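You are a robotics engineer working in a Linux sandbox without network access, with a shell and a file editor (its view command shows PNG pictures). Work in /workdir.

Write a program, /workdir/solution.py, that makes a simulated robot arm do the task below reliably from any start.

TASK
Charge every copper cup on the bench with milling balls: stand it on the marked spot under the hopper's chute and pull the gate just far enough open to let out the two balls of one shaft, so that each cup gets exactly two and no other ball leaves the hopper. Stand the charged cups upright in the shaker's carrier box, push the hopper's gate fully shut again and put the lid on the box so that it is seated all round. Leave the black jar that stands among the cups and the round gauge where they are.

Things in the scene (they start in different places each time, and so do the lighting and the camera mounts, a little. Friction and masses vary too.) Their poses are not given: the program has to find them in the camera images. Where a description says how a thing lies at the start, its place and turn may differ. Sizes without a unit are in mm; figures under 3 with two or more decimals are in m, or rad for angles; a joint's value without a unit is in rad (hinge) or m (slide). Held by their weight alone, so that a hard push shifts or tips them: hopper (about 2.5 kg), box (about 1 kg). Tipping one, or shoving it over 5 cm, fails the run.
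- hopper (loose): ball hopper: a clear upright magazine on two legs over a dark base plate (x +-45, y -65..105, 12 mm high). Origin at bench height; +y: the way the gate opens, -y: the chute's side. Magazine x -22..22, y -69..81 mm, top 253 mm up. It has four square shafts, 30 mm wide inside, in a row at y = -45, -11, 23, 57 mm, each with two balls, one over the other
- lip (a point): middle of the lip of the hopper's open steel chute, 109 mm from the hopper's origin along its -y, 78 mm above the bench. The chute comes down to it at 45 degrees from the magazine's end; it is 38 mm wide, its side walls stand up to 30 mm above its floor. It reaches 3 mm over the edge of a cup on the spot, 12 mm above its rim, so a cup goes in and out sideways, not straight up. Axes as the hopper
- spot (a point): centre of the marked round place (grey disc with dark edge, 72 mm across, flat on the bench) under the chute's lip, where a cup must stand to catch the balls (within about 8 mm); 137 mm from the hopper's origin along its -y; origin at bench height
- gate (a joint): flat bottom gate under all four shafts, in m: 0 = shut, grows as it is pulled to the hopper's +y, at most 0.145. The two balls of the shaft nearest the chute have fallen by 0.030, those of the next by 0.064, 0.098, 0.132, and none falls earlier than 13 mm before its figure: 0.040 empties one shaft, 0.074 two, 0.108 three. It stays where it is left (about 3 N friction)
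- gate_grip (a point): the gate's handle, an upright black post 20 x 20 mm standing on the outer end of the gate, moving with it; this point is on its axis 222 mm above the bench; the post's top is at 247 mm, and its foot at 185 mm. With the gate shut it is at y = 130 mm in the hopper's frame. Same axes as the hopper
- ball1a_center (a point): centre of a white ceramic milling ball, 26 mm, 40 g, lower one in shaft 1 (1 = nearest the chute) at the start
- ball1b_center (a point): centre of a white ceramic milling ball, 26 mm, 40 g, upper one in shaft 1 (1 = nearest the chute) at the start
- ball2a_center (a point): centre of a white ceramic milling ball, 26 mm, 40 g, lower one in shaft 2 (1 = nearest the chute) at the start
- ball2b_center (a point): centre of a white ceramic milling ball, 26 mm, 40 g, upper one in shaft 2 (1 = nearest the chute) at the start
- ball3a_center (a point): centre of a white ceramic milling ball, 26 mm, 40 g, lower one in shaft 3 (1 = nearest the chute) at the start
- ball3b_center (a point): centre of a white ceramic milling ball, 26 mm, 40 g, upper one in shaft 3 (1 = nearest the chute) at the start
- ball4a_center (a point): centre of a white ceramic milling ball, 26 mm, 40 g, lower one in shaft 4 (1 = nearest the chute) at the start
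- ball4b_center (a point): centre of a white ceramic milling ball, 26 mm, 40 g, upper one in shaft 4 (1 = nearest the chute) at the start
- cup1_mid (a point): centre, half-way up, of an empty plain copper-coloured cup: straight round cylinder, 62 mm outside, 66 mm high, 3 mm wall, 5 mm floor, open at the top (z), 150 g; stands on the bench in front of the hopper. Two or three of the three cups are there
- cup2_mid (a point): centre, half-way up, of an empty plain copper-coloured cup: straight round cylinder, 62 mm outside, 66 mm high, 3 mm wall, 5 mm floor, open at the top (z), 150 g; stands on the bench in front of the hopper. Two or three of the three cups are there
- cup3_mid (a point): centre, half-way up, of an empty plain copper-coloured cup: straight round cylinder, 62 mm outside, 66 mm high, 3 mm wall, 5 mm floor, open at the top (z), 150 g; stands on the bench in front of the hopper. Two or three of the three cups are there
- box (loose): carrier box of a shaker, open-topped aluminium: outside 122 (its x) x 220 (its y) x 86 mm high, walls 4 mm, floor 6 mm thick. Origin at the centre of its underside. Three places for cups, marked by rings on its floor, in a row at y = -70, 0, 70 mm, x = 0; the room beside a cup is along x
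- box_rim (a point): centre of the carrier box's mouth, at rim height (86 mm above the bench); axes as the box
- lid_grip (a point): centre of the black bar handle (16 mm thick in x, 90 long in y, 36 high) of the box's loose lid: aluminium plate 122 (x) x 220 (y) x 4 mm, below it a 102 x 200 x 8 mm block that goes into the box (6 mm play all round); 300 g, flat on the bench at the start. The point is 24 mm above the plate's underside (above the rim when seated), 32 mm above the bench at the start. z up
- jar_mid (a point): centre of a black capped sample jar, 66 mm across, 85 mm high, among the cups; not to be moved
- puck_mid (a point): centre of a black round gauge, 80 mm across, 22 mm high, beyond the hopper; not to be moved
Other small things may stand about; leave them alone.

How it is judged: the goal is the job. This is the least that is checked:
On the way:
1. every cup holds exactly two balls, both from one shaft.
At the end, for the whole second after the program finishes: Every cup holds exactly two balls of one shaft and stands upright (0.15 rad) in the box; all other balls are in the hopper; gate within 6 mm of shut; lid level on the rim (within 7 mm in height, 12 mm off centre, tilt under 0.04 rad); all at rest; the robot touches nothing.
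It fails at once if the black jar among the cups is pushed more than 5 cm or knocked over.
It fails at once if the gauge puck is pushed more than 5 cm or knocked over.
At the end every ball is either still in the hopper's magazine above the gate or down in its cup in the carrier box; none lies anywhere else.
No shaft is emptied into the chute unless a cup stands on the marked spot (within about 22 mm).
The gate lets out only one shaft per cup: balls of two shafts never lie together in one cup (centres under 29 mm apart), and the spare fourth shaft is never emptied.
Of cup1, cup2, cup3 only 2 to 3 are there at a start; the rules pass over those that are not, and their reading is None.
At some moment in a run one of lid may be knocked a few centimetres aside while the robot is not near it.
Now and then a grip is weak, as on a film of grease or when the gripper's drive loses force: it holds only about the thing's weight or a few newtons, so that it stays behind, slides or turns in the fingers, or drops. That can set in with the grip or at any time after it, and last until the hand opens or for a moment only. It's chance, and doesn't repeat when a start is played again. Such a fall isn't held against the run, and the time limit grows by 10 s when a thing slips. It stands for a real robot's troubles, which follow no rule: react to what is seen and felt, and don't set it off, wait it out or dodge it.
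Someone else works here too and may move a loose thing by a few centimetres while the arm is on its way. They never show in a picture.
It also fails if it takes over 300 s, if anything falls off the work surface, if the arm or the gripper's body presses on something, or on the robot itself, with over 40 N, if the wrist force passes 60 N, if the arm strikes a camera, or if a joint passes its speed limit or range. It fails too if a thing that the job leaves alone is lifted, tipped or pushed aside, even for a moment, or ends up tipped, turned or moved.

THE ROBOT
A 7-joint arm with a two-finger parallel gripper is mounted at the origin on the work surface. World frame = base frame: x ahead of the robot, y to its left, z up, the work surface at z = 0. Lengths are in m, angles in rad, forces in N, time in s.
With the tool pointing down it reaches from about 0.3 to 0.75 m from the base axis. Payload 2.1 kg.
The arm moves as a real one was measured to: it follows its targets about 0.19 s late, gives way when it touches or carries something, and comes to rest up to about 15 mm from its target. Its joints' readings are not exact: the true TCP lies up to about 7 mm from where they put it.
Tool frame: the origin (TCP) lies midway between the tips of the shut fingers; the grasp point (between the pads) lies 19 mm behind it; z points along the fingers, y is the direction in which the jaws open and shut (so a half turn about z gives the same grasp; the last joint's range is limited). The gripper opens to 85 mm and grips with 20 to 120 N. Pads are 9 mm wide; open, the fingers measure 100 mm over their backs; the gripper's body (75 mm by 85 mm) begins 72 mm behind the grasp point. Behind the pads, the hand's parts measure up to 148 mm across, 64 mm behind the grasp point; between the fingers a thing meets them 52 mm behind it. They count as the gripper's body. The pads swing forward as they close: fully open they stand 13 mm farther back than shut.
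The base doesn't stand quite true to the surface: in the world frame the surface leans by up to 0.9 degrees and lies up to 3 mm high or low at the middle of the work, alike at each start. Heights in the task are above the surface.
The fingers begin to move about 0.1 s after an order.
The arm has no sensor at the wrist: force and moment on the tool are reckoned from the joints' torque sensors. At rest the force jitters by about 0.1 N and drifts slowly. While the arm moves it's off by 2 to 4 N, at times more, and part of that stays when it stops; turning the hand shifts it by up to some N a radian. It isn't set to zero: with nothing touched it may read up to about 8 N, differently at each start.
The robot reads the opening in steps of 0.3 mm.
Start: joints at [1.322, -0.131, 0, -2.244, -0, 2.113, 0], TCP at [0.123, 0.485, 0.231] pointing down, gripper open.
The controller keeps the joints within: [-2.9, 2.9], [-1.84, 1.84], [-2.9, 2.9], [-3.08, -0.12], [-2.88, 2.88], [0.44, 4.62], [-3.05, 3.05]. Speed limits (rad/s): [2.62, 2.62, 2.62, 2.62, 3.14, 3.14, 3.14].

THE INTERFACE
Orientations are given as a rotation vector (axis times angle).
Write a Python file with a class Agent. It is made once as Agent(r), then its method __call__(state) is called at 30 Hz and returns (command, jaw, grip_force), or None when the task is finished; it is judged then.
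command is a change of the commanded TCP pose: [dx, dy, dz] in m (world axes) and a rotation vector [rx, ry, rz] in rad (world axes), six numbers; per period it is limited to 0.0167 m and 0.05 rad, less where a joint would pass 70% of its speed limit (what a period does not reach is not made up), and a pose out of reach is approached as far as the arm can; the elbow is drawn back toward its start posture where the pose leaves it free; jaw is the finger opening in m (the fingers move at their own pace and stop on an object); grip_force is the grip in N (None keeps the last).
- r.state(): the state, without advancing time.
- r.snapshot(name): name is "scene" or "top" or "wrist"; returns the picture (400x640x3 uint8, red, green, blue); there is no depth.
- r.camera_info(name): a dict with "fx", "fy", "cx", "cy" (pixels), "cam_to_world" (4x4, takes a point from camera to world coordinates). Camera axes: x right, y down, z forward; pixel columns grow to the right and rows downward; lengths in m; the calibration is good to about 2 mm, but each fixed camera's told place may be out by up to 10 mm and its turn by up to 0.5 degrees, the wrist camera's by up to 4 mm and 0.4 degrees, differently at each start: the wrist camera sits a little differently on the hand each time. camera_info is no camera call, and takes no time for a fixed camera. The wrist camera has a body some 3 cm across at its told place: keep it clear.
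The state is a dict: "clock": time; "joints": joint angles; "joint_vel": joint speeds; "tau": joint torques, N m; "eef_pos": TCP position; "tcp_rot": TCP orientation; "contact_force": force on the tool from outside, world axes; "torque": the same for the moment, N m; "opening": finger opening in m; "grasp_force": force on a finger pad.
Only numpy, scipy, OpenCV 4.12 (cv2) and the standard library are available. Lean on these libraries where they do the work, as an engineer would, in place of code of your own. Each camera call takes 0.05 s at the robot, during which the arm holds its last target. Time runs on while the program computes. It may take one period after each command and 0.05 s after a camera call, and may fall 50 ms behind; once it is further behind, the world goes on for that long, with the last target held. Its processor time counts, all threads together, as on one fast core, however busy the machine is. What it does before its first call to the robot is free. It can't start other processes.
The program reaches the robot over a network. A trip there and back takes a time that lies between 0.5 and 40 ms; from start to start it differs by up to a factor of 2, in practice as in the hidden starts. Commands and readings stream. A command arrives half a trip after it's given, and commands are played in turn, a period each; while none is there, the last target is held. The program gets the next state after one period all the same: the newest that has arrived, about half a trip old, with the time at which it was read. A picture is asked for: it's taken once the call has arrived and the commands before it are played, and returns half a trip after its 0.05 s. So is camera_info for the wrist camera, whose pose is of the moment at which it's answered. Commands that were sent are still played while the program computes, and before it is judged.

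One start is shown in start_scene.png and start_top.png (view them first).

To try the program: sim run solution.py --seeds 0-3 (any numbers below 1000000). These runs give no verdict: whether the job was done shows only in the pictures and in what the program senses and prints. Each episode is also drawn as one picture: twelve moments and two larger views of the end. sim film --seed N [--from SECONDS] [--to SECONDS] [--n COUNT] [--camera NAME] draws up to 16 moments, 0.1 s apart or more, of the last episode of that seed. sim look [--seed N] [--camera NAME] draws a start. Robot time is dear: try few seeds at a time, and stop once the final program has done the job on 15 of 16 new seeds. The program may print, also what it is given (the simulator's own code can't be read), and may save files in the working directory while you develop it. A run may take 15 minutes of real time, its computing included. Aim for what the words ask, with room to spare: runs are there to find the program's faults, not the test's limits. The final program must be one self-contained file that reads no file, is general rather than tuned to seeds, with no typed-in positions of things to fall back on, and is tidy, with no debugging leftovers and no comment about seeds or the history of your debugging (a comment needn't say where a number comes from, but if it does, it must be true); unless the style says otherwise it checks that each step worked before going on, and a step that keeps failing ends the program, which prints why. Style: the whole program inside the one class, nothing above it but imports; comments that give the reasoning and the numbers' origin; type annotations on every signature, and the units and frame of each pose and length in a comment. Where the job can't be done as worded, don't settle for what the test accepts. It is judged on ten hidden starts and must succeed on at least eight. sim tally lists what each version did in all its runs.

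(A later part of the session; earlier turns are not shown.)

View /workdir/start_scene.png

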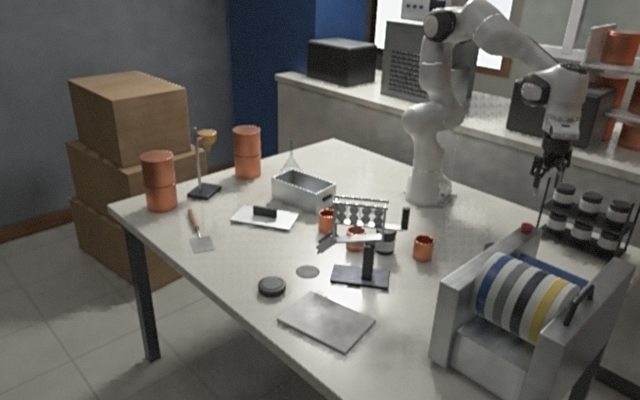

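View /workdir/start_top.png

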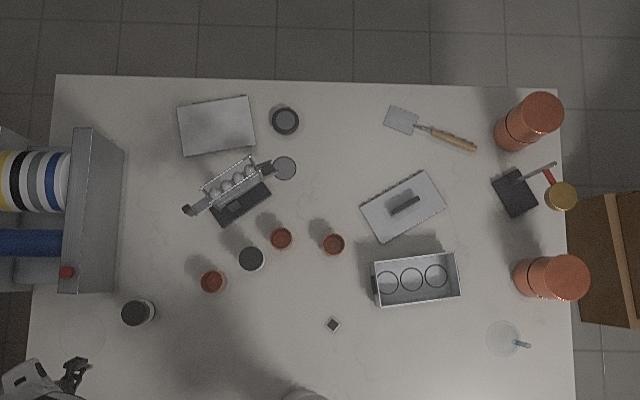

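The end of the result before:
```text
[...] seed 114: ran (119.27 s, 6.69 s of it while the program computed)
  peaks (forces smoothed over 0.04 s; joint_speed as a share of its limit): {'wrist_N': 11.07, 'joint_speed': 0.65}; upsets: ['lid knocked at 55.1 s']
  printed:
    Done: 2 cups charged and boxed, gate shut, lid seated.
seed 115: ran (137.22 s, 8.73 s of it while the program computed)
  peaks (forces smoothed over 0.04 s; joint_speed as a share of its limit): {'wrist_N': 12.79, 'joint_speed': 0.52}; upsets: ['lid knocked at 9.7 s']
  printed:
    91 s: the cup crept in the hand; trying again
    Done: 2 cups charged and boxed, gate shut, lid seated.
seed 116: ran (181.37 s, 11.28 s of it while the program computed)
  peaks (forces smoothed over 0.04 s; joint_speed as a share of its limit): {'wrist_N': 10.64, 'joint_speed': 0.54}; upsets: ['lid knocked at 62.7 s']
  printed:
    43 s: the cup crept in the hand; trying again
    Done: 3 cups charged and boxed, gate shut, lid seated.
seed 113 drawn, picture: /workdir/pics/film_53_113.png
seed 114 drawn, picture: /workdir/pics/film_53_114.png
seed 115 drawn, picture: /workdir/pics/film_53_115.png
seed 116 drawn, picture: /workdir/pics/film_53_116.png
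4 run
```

```bash
cd /workdir && cat > ends.py <<'E'
import sys,cv2,numpy as np
o=[]
for f in sys.argv[1:]:
    im=cv2.imread(f)[675:]; cv2.putText(im,f[-7:-4],(10,60),0,1,(0,255,255),2); o.append(im)
cv2.imwrite('m.png',np.vstack(o))
E
python3 ends.py pics/film_53_11[3-6].png
```

View /workdir/m.png

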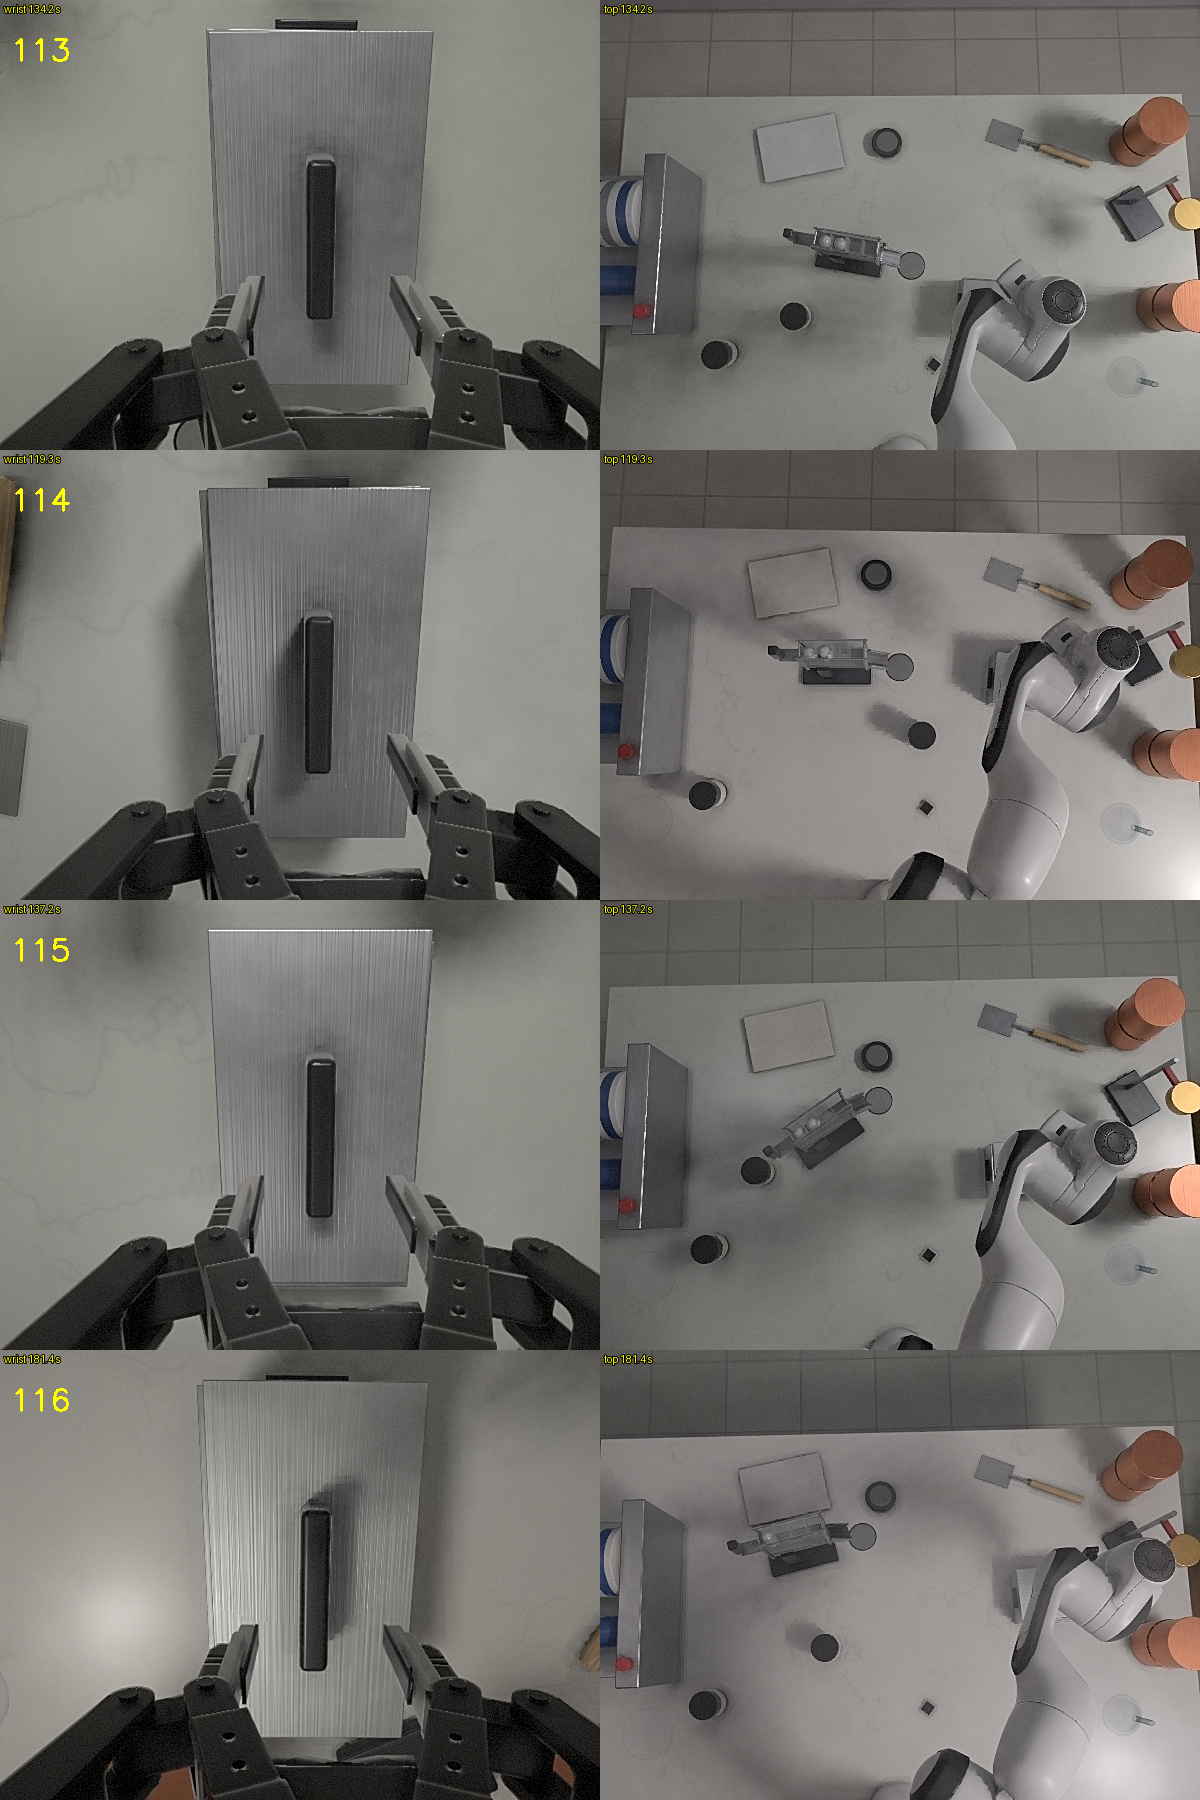

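```bash
cd /workdir && sim run solution.py --seeds 117-120 2>&1 | tail -40; python3 ends.py $(ls -t pics/film_*_1{17,18,19,20}.png | head -4 | sort)
```

View /workdir/m.png

```text
seed 117: ran (124.27 s, 12.3 s of it while the program computed)
  peaks (forces smoothed over 0.04 s; joint_speed as a share of its limit): {'wrist_N': 11.21, 'joint_speed': 0.56}; upsets: ['cup2 was moved 29 mm at 12.6 s', 'lid knocked at 40.6 s']
  printed:
    Done: 2 cups charged and boxed, gate shut, lid seated.
seed 118: ran (186.1 s, 18.87 s of it while the program computed)
  peaks (forces smoothed over 0.04 s; joint_speed as a share of its limit): {'wrist_N': 10.89, 'joint_speed': 0.64}; upsets: ['cup1 was moved 15 mm at 15.1 s', 'lid knocked at 58.6 s']
  printed:
    101 s: the cup has turned in the hand; trying again
    Done: 3 cups charged and boxed, gate shut, lid seated.
seed 119: ran (131.92 s, 16.26 s of it while the program computed)
  peaks (forces smoothed over 0.04 s; joint_speed as a share of its limit): {'wrist_N': 11.54, 'joint_speed': 0.53}; upsets: ['cup1 was moved 27 mm at 17.1 s', 'lid knocked at 33.2 s']
  printed:
    Done: 2 cups charged and boxed, gate shut, lid seated.
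seed 120: ran (198.82 s, 13.6 s of it while the program computed)
  peaks (forces smoothed over 0.04 s; joint_speed as a share of its limit): {'wrist_N': 11.28, 'joint_speed': 0.52}
  printed:
    46 s: the cup crept in the hand; trying again
    122 s: the cup crept in the hand; trying again
    Done: 3 cups charged and boxed, gate shut, lid seated.
seed 117 drawn, picture: /workdir/pics/film_57_117.png
seed 118 drawn, picture: /workdir/pics/film_57_118.png
seed 119 drawn, picture: /workdir/pics/film_57_119.png
seed 120 drawn, picture: /workdir/pics/film_57_120.png
4 run
```

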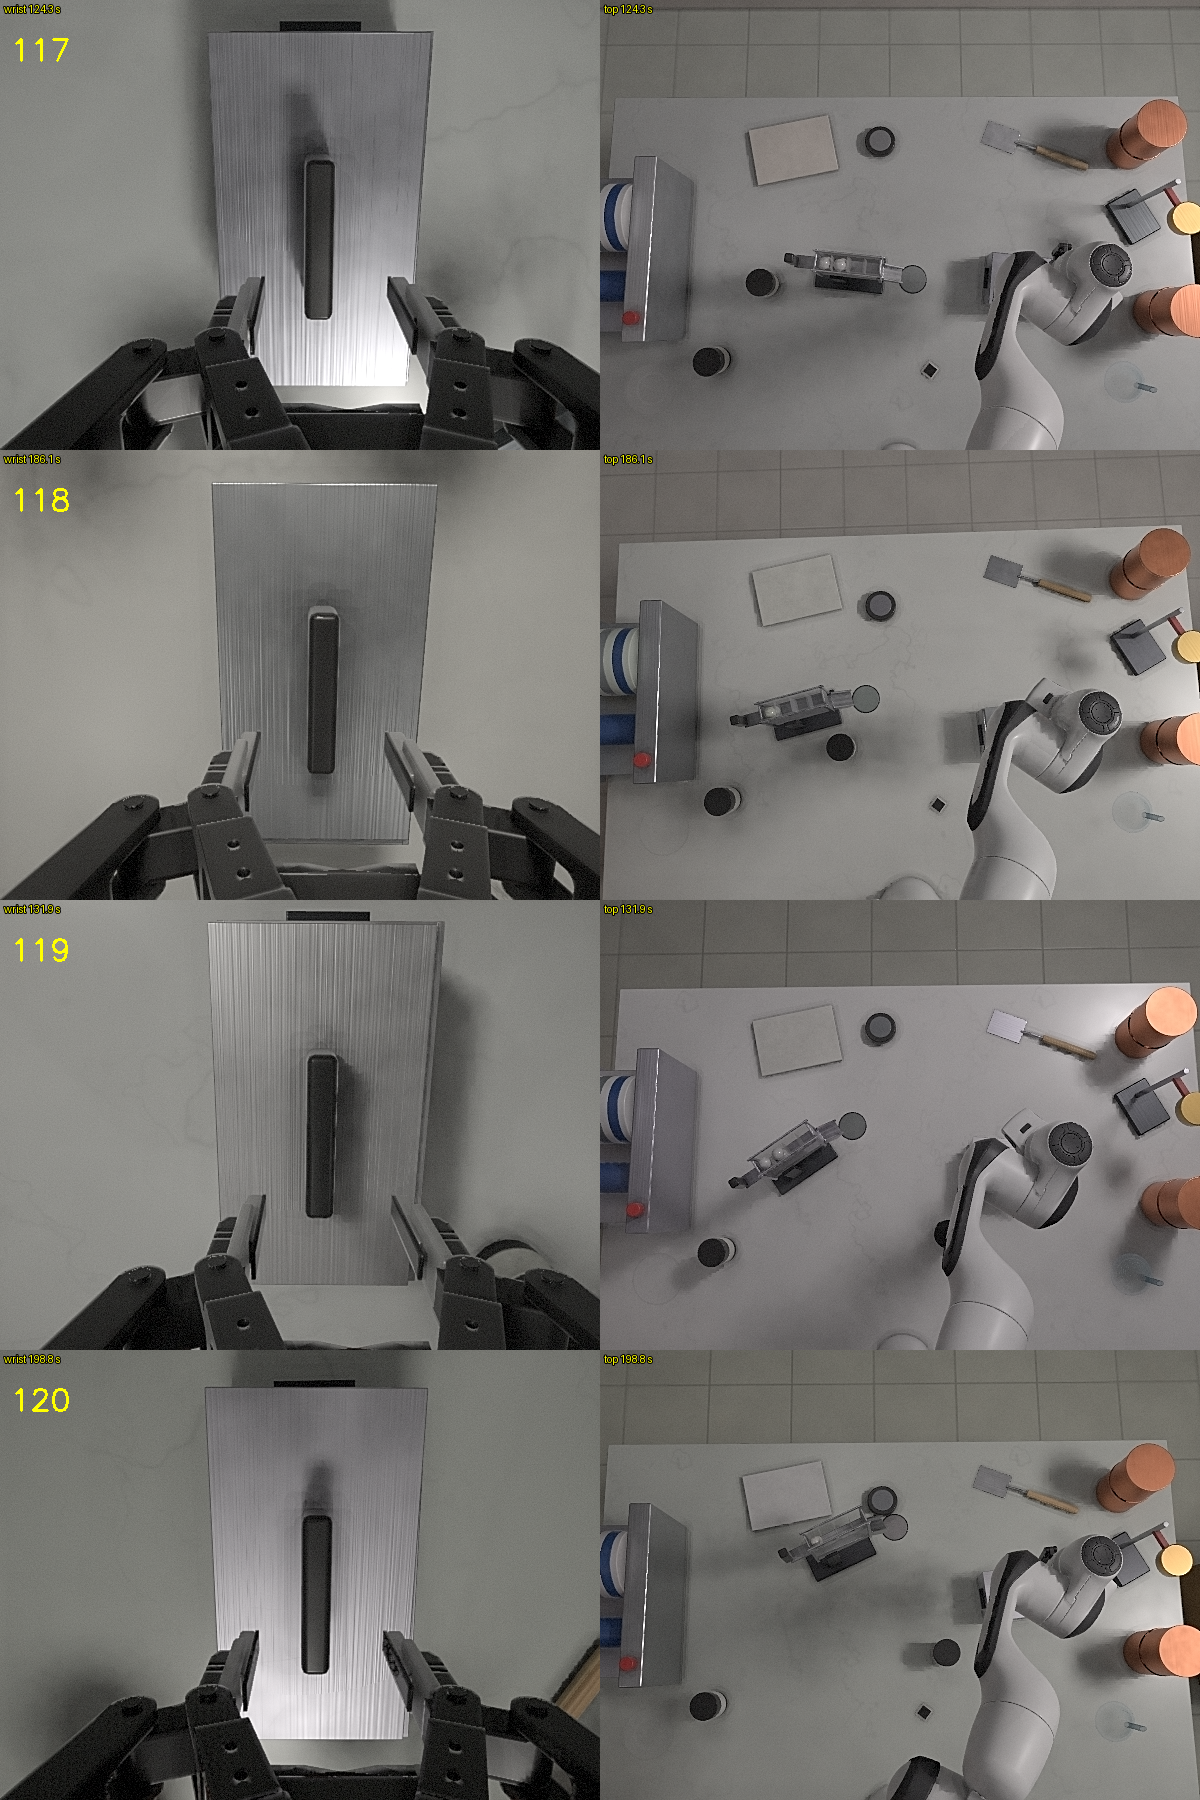

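```bash
cd /workdir && sim tally | tail -3; sim film --seed 119 --from 122 --to 131.9 --n 9 --camera wrist; sim film --seed 119 --from 131.8 --to 131.9 --n 1 --camera scene; ls -t pics | head -3
```

```text
version 17, dev.py: 4 runs, on seeds 106,108-109,276; peak wrist force 21 N, highest fall 131 mm, largest shift of a thing to be left alone 0 mm
version 18, dev.py: 4 runs, on seeds 108,110-112; peak wrist force 13 N, highest fall 131 mm, largest shift of a thing to be left alone 0 mm
version 19, solution.py as it stands: 8 runs, on seeds 113-120; peak wrist force 13 N, highest fall 137 mm, largest shift of a thing to be left alone 0 mm
picture: /workdir/pics/part_3_119.png
picture: /workdir/pics/part_4_119.png
part_4_119.png
part_3_119.png
film_57_120.png
```

View /workdir/pics/part_3_119.png

View /workdir/pics/part_4_119.png

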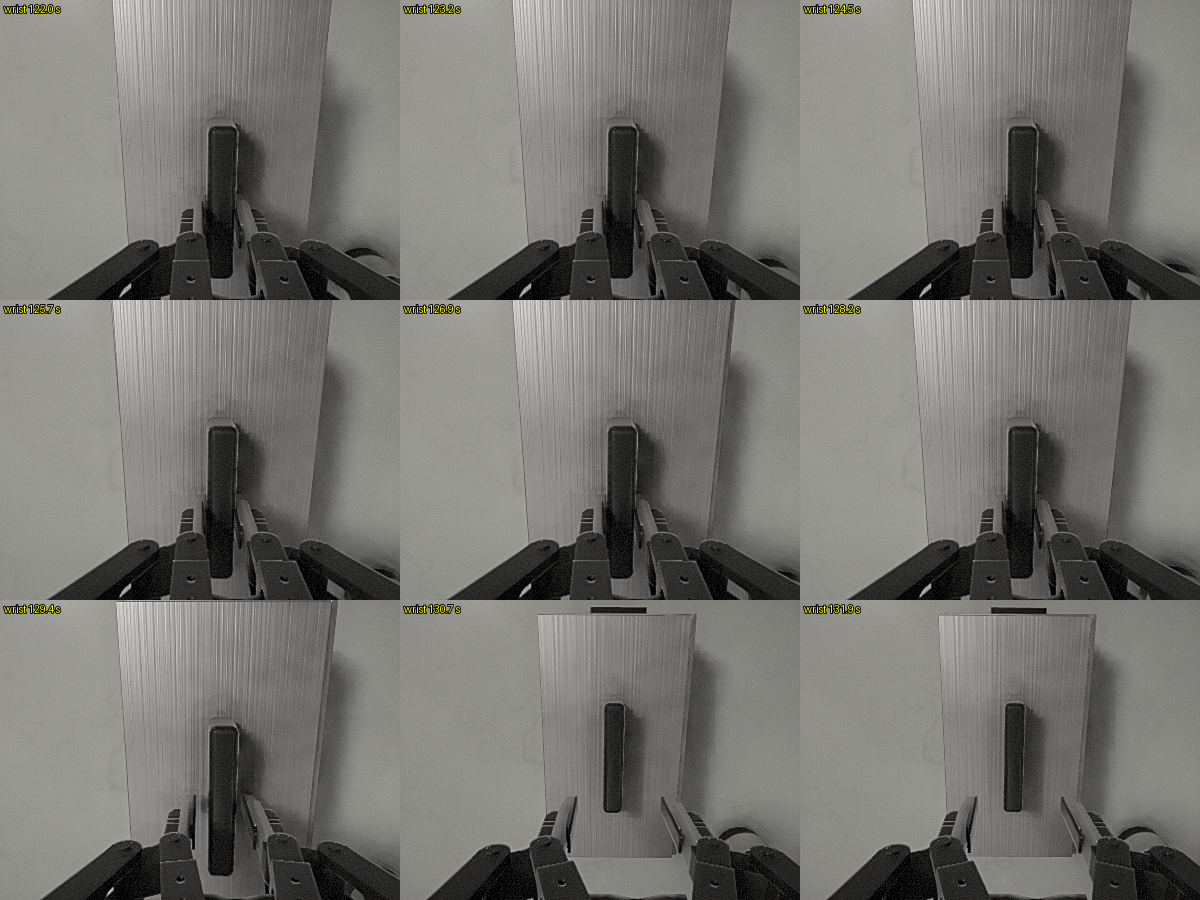

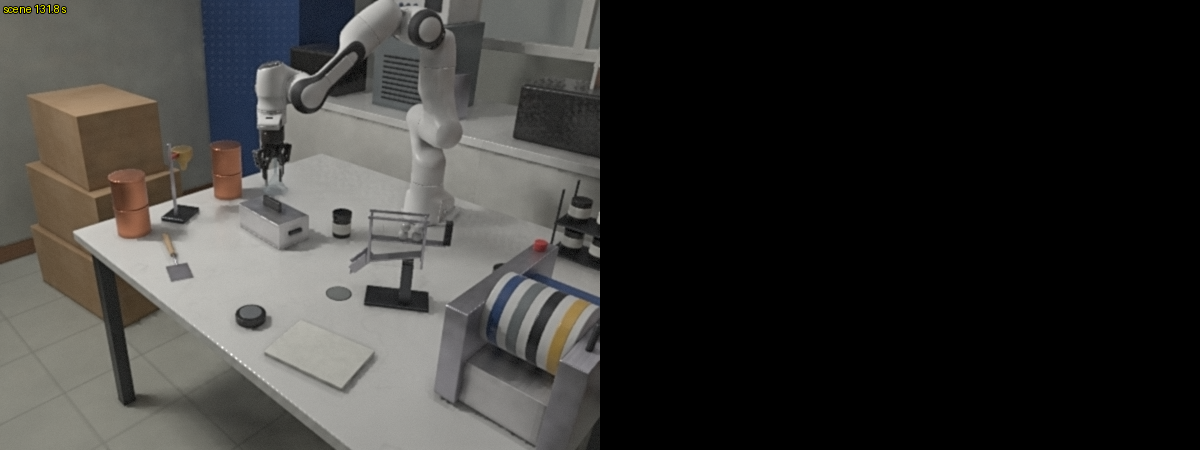

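```bash
cd /workdir && sim run solution.py --seeds 121-124 2>&1 | tail -40; python3 ends.py $(ls -t pics/film_*_12[1-4].png | head -4 | sort)
```

View /workdir/m.png

```text
seed 121: ran (129.16 s, 10.77 s of it while the program computed)
  peaks (forces smoothed over 0.04 s; joint_speed as a share of its limit): {'wrist_N': 9.85, 'joint_speed': 0.53}; upsets: ['cup2 was moved 15 mm at 14.2 s', 'lid knocked at 39.3 s']
  printed:
    Done: 2 cups charged and boxed, gate shut, lid seated.
seed 122: ran (137.07 s, 11.2 s of it while the program computed)
  peaks (forces smoothed over 0.04 s; joint_speed as a share of its limit): {'wrist_N': 11.04, 'joint_speed': 0.65}; upsets: ['cup2 was moved 25 mm at 13.8 s', 'lid knocked at 50.4 s']
  printed:
    93 s: the cup crept in the hand; trying again
    Done: 2 cups charged and boxed, gate shut, lid seated.
seed 123: ran (185.77 s, 14.47 s of it while the program computed)
  peaks (forces smoothed over 0.04 s; joint_speed as a share of its limit): {'wrist_N': 13.32, 'joint_speed': 0.56}; upsets: ['cup1 was moved 18 mm at 11.9 s', 'lid knocked at 52.2 s']
  printed:
    17 s: the cup has turned in the hand; trying again
    167 s: the lid crept in the hand; trying again
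    Done: 3 cups charged and boxed, gate shut, lid seated.
seed 124: ran (159.77 s, 10.42 s of it while the program computed)
  peaks (forces smoothed over 0.04 s; joint_speed as a share of its limit): {'wrist_N': 10.7, 'joint_speed': 0.5}; upsets: ['lid knocked at 50.9 s']
  printed:
    133 s: the gate stays at -0.014 m instead of 0.000 m; trying again
    133 s: the gate's post is not to be seen; trying again
    Done: 2 cups charged and boxed, gate shut, lid seated.
seed 121 drawn, picture: /workdir/pics/film_61_121.png
seed 122 drawn, picture: /workdir/pics/film_61_122.png
seed 123 drawn, picture: /workdir/pics/film_61_123.png
seed 124 drawn, picture: /workdir/pics/film_61_124.png
4 run
```

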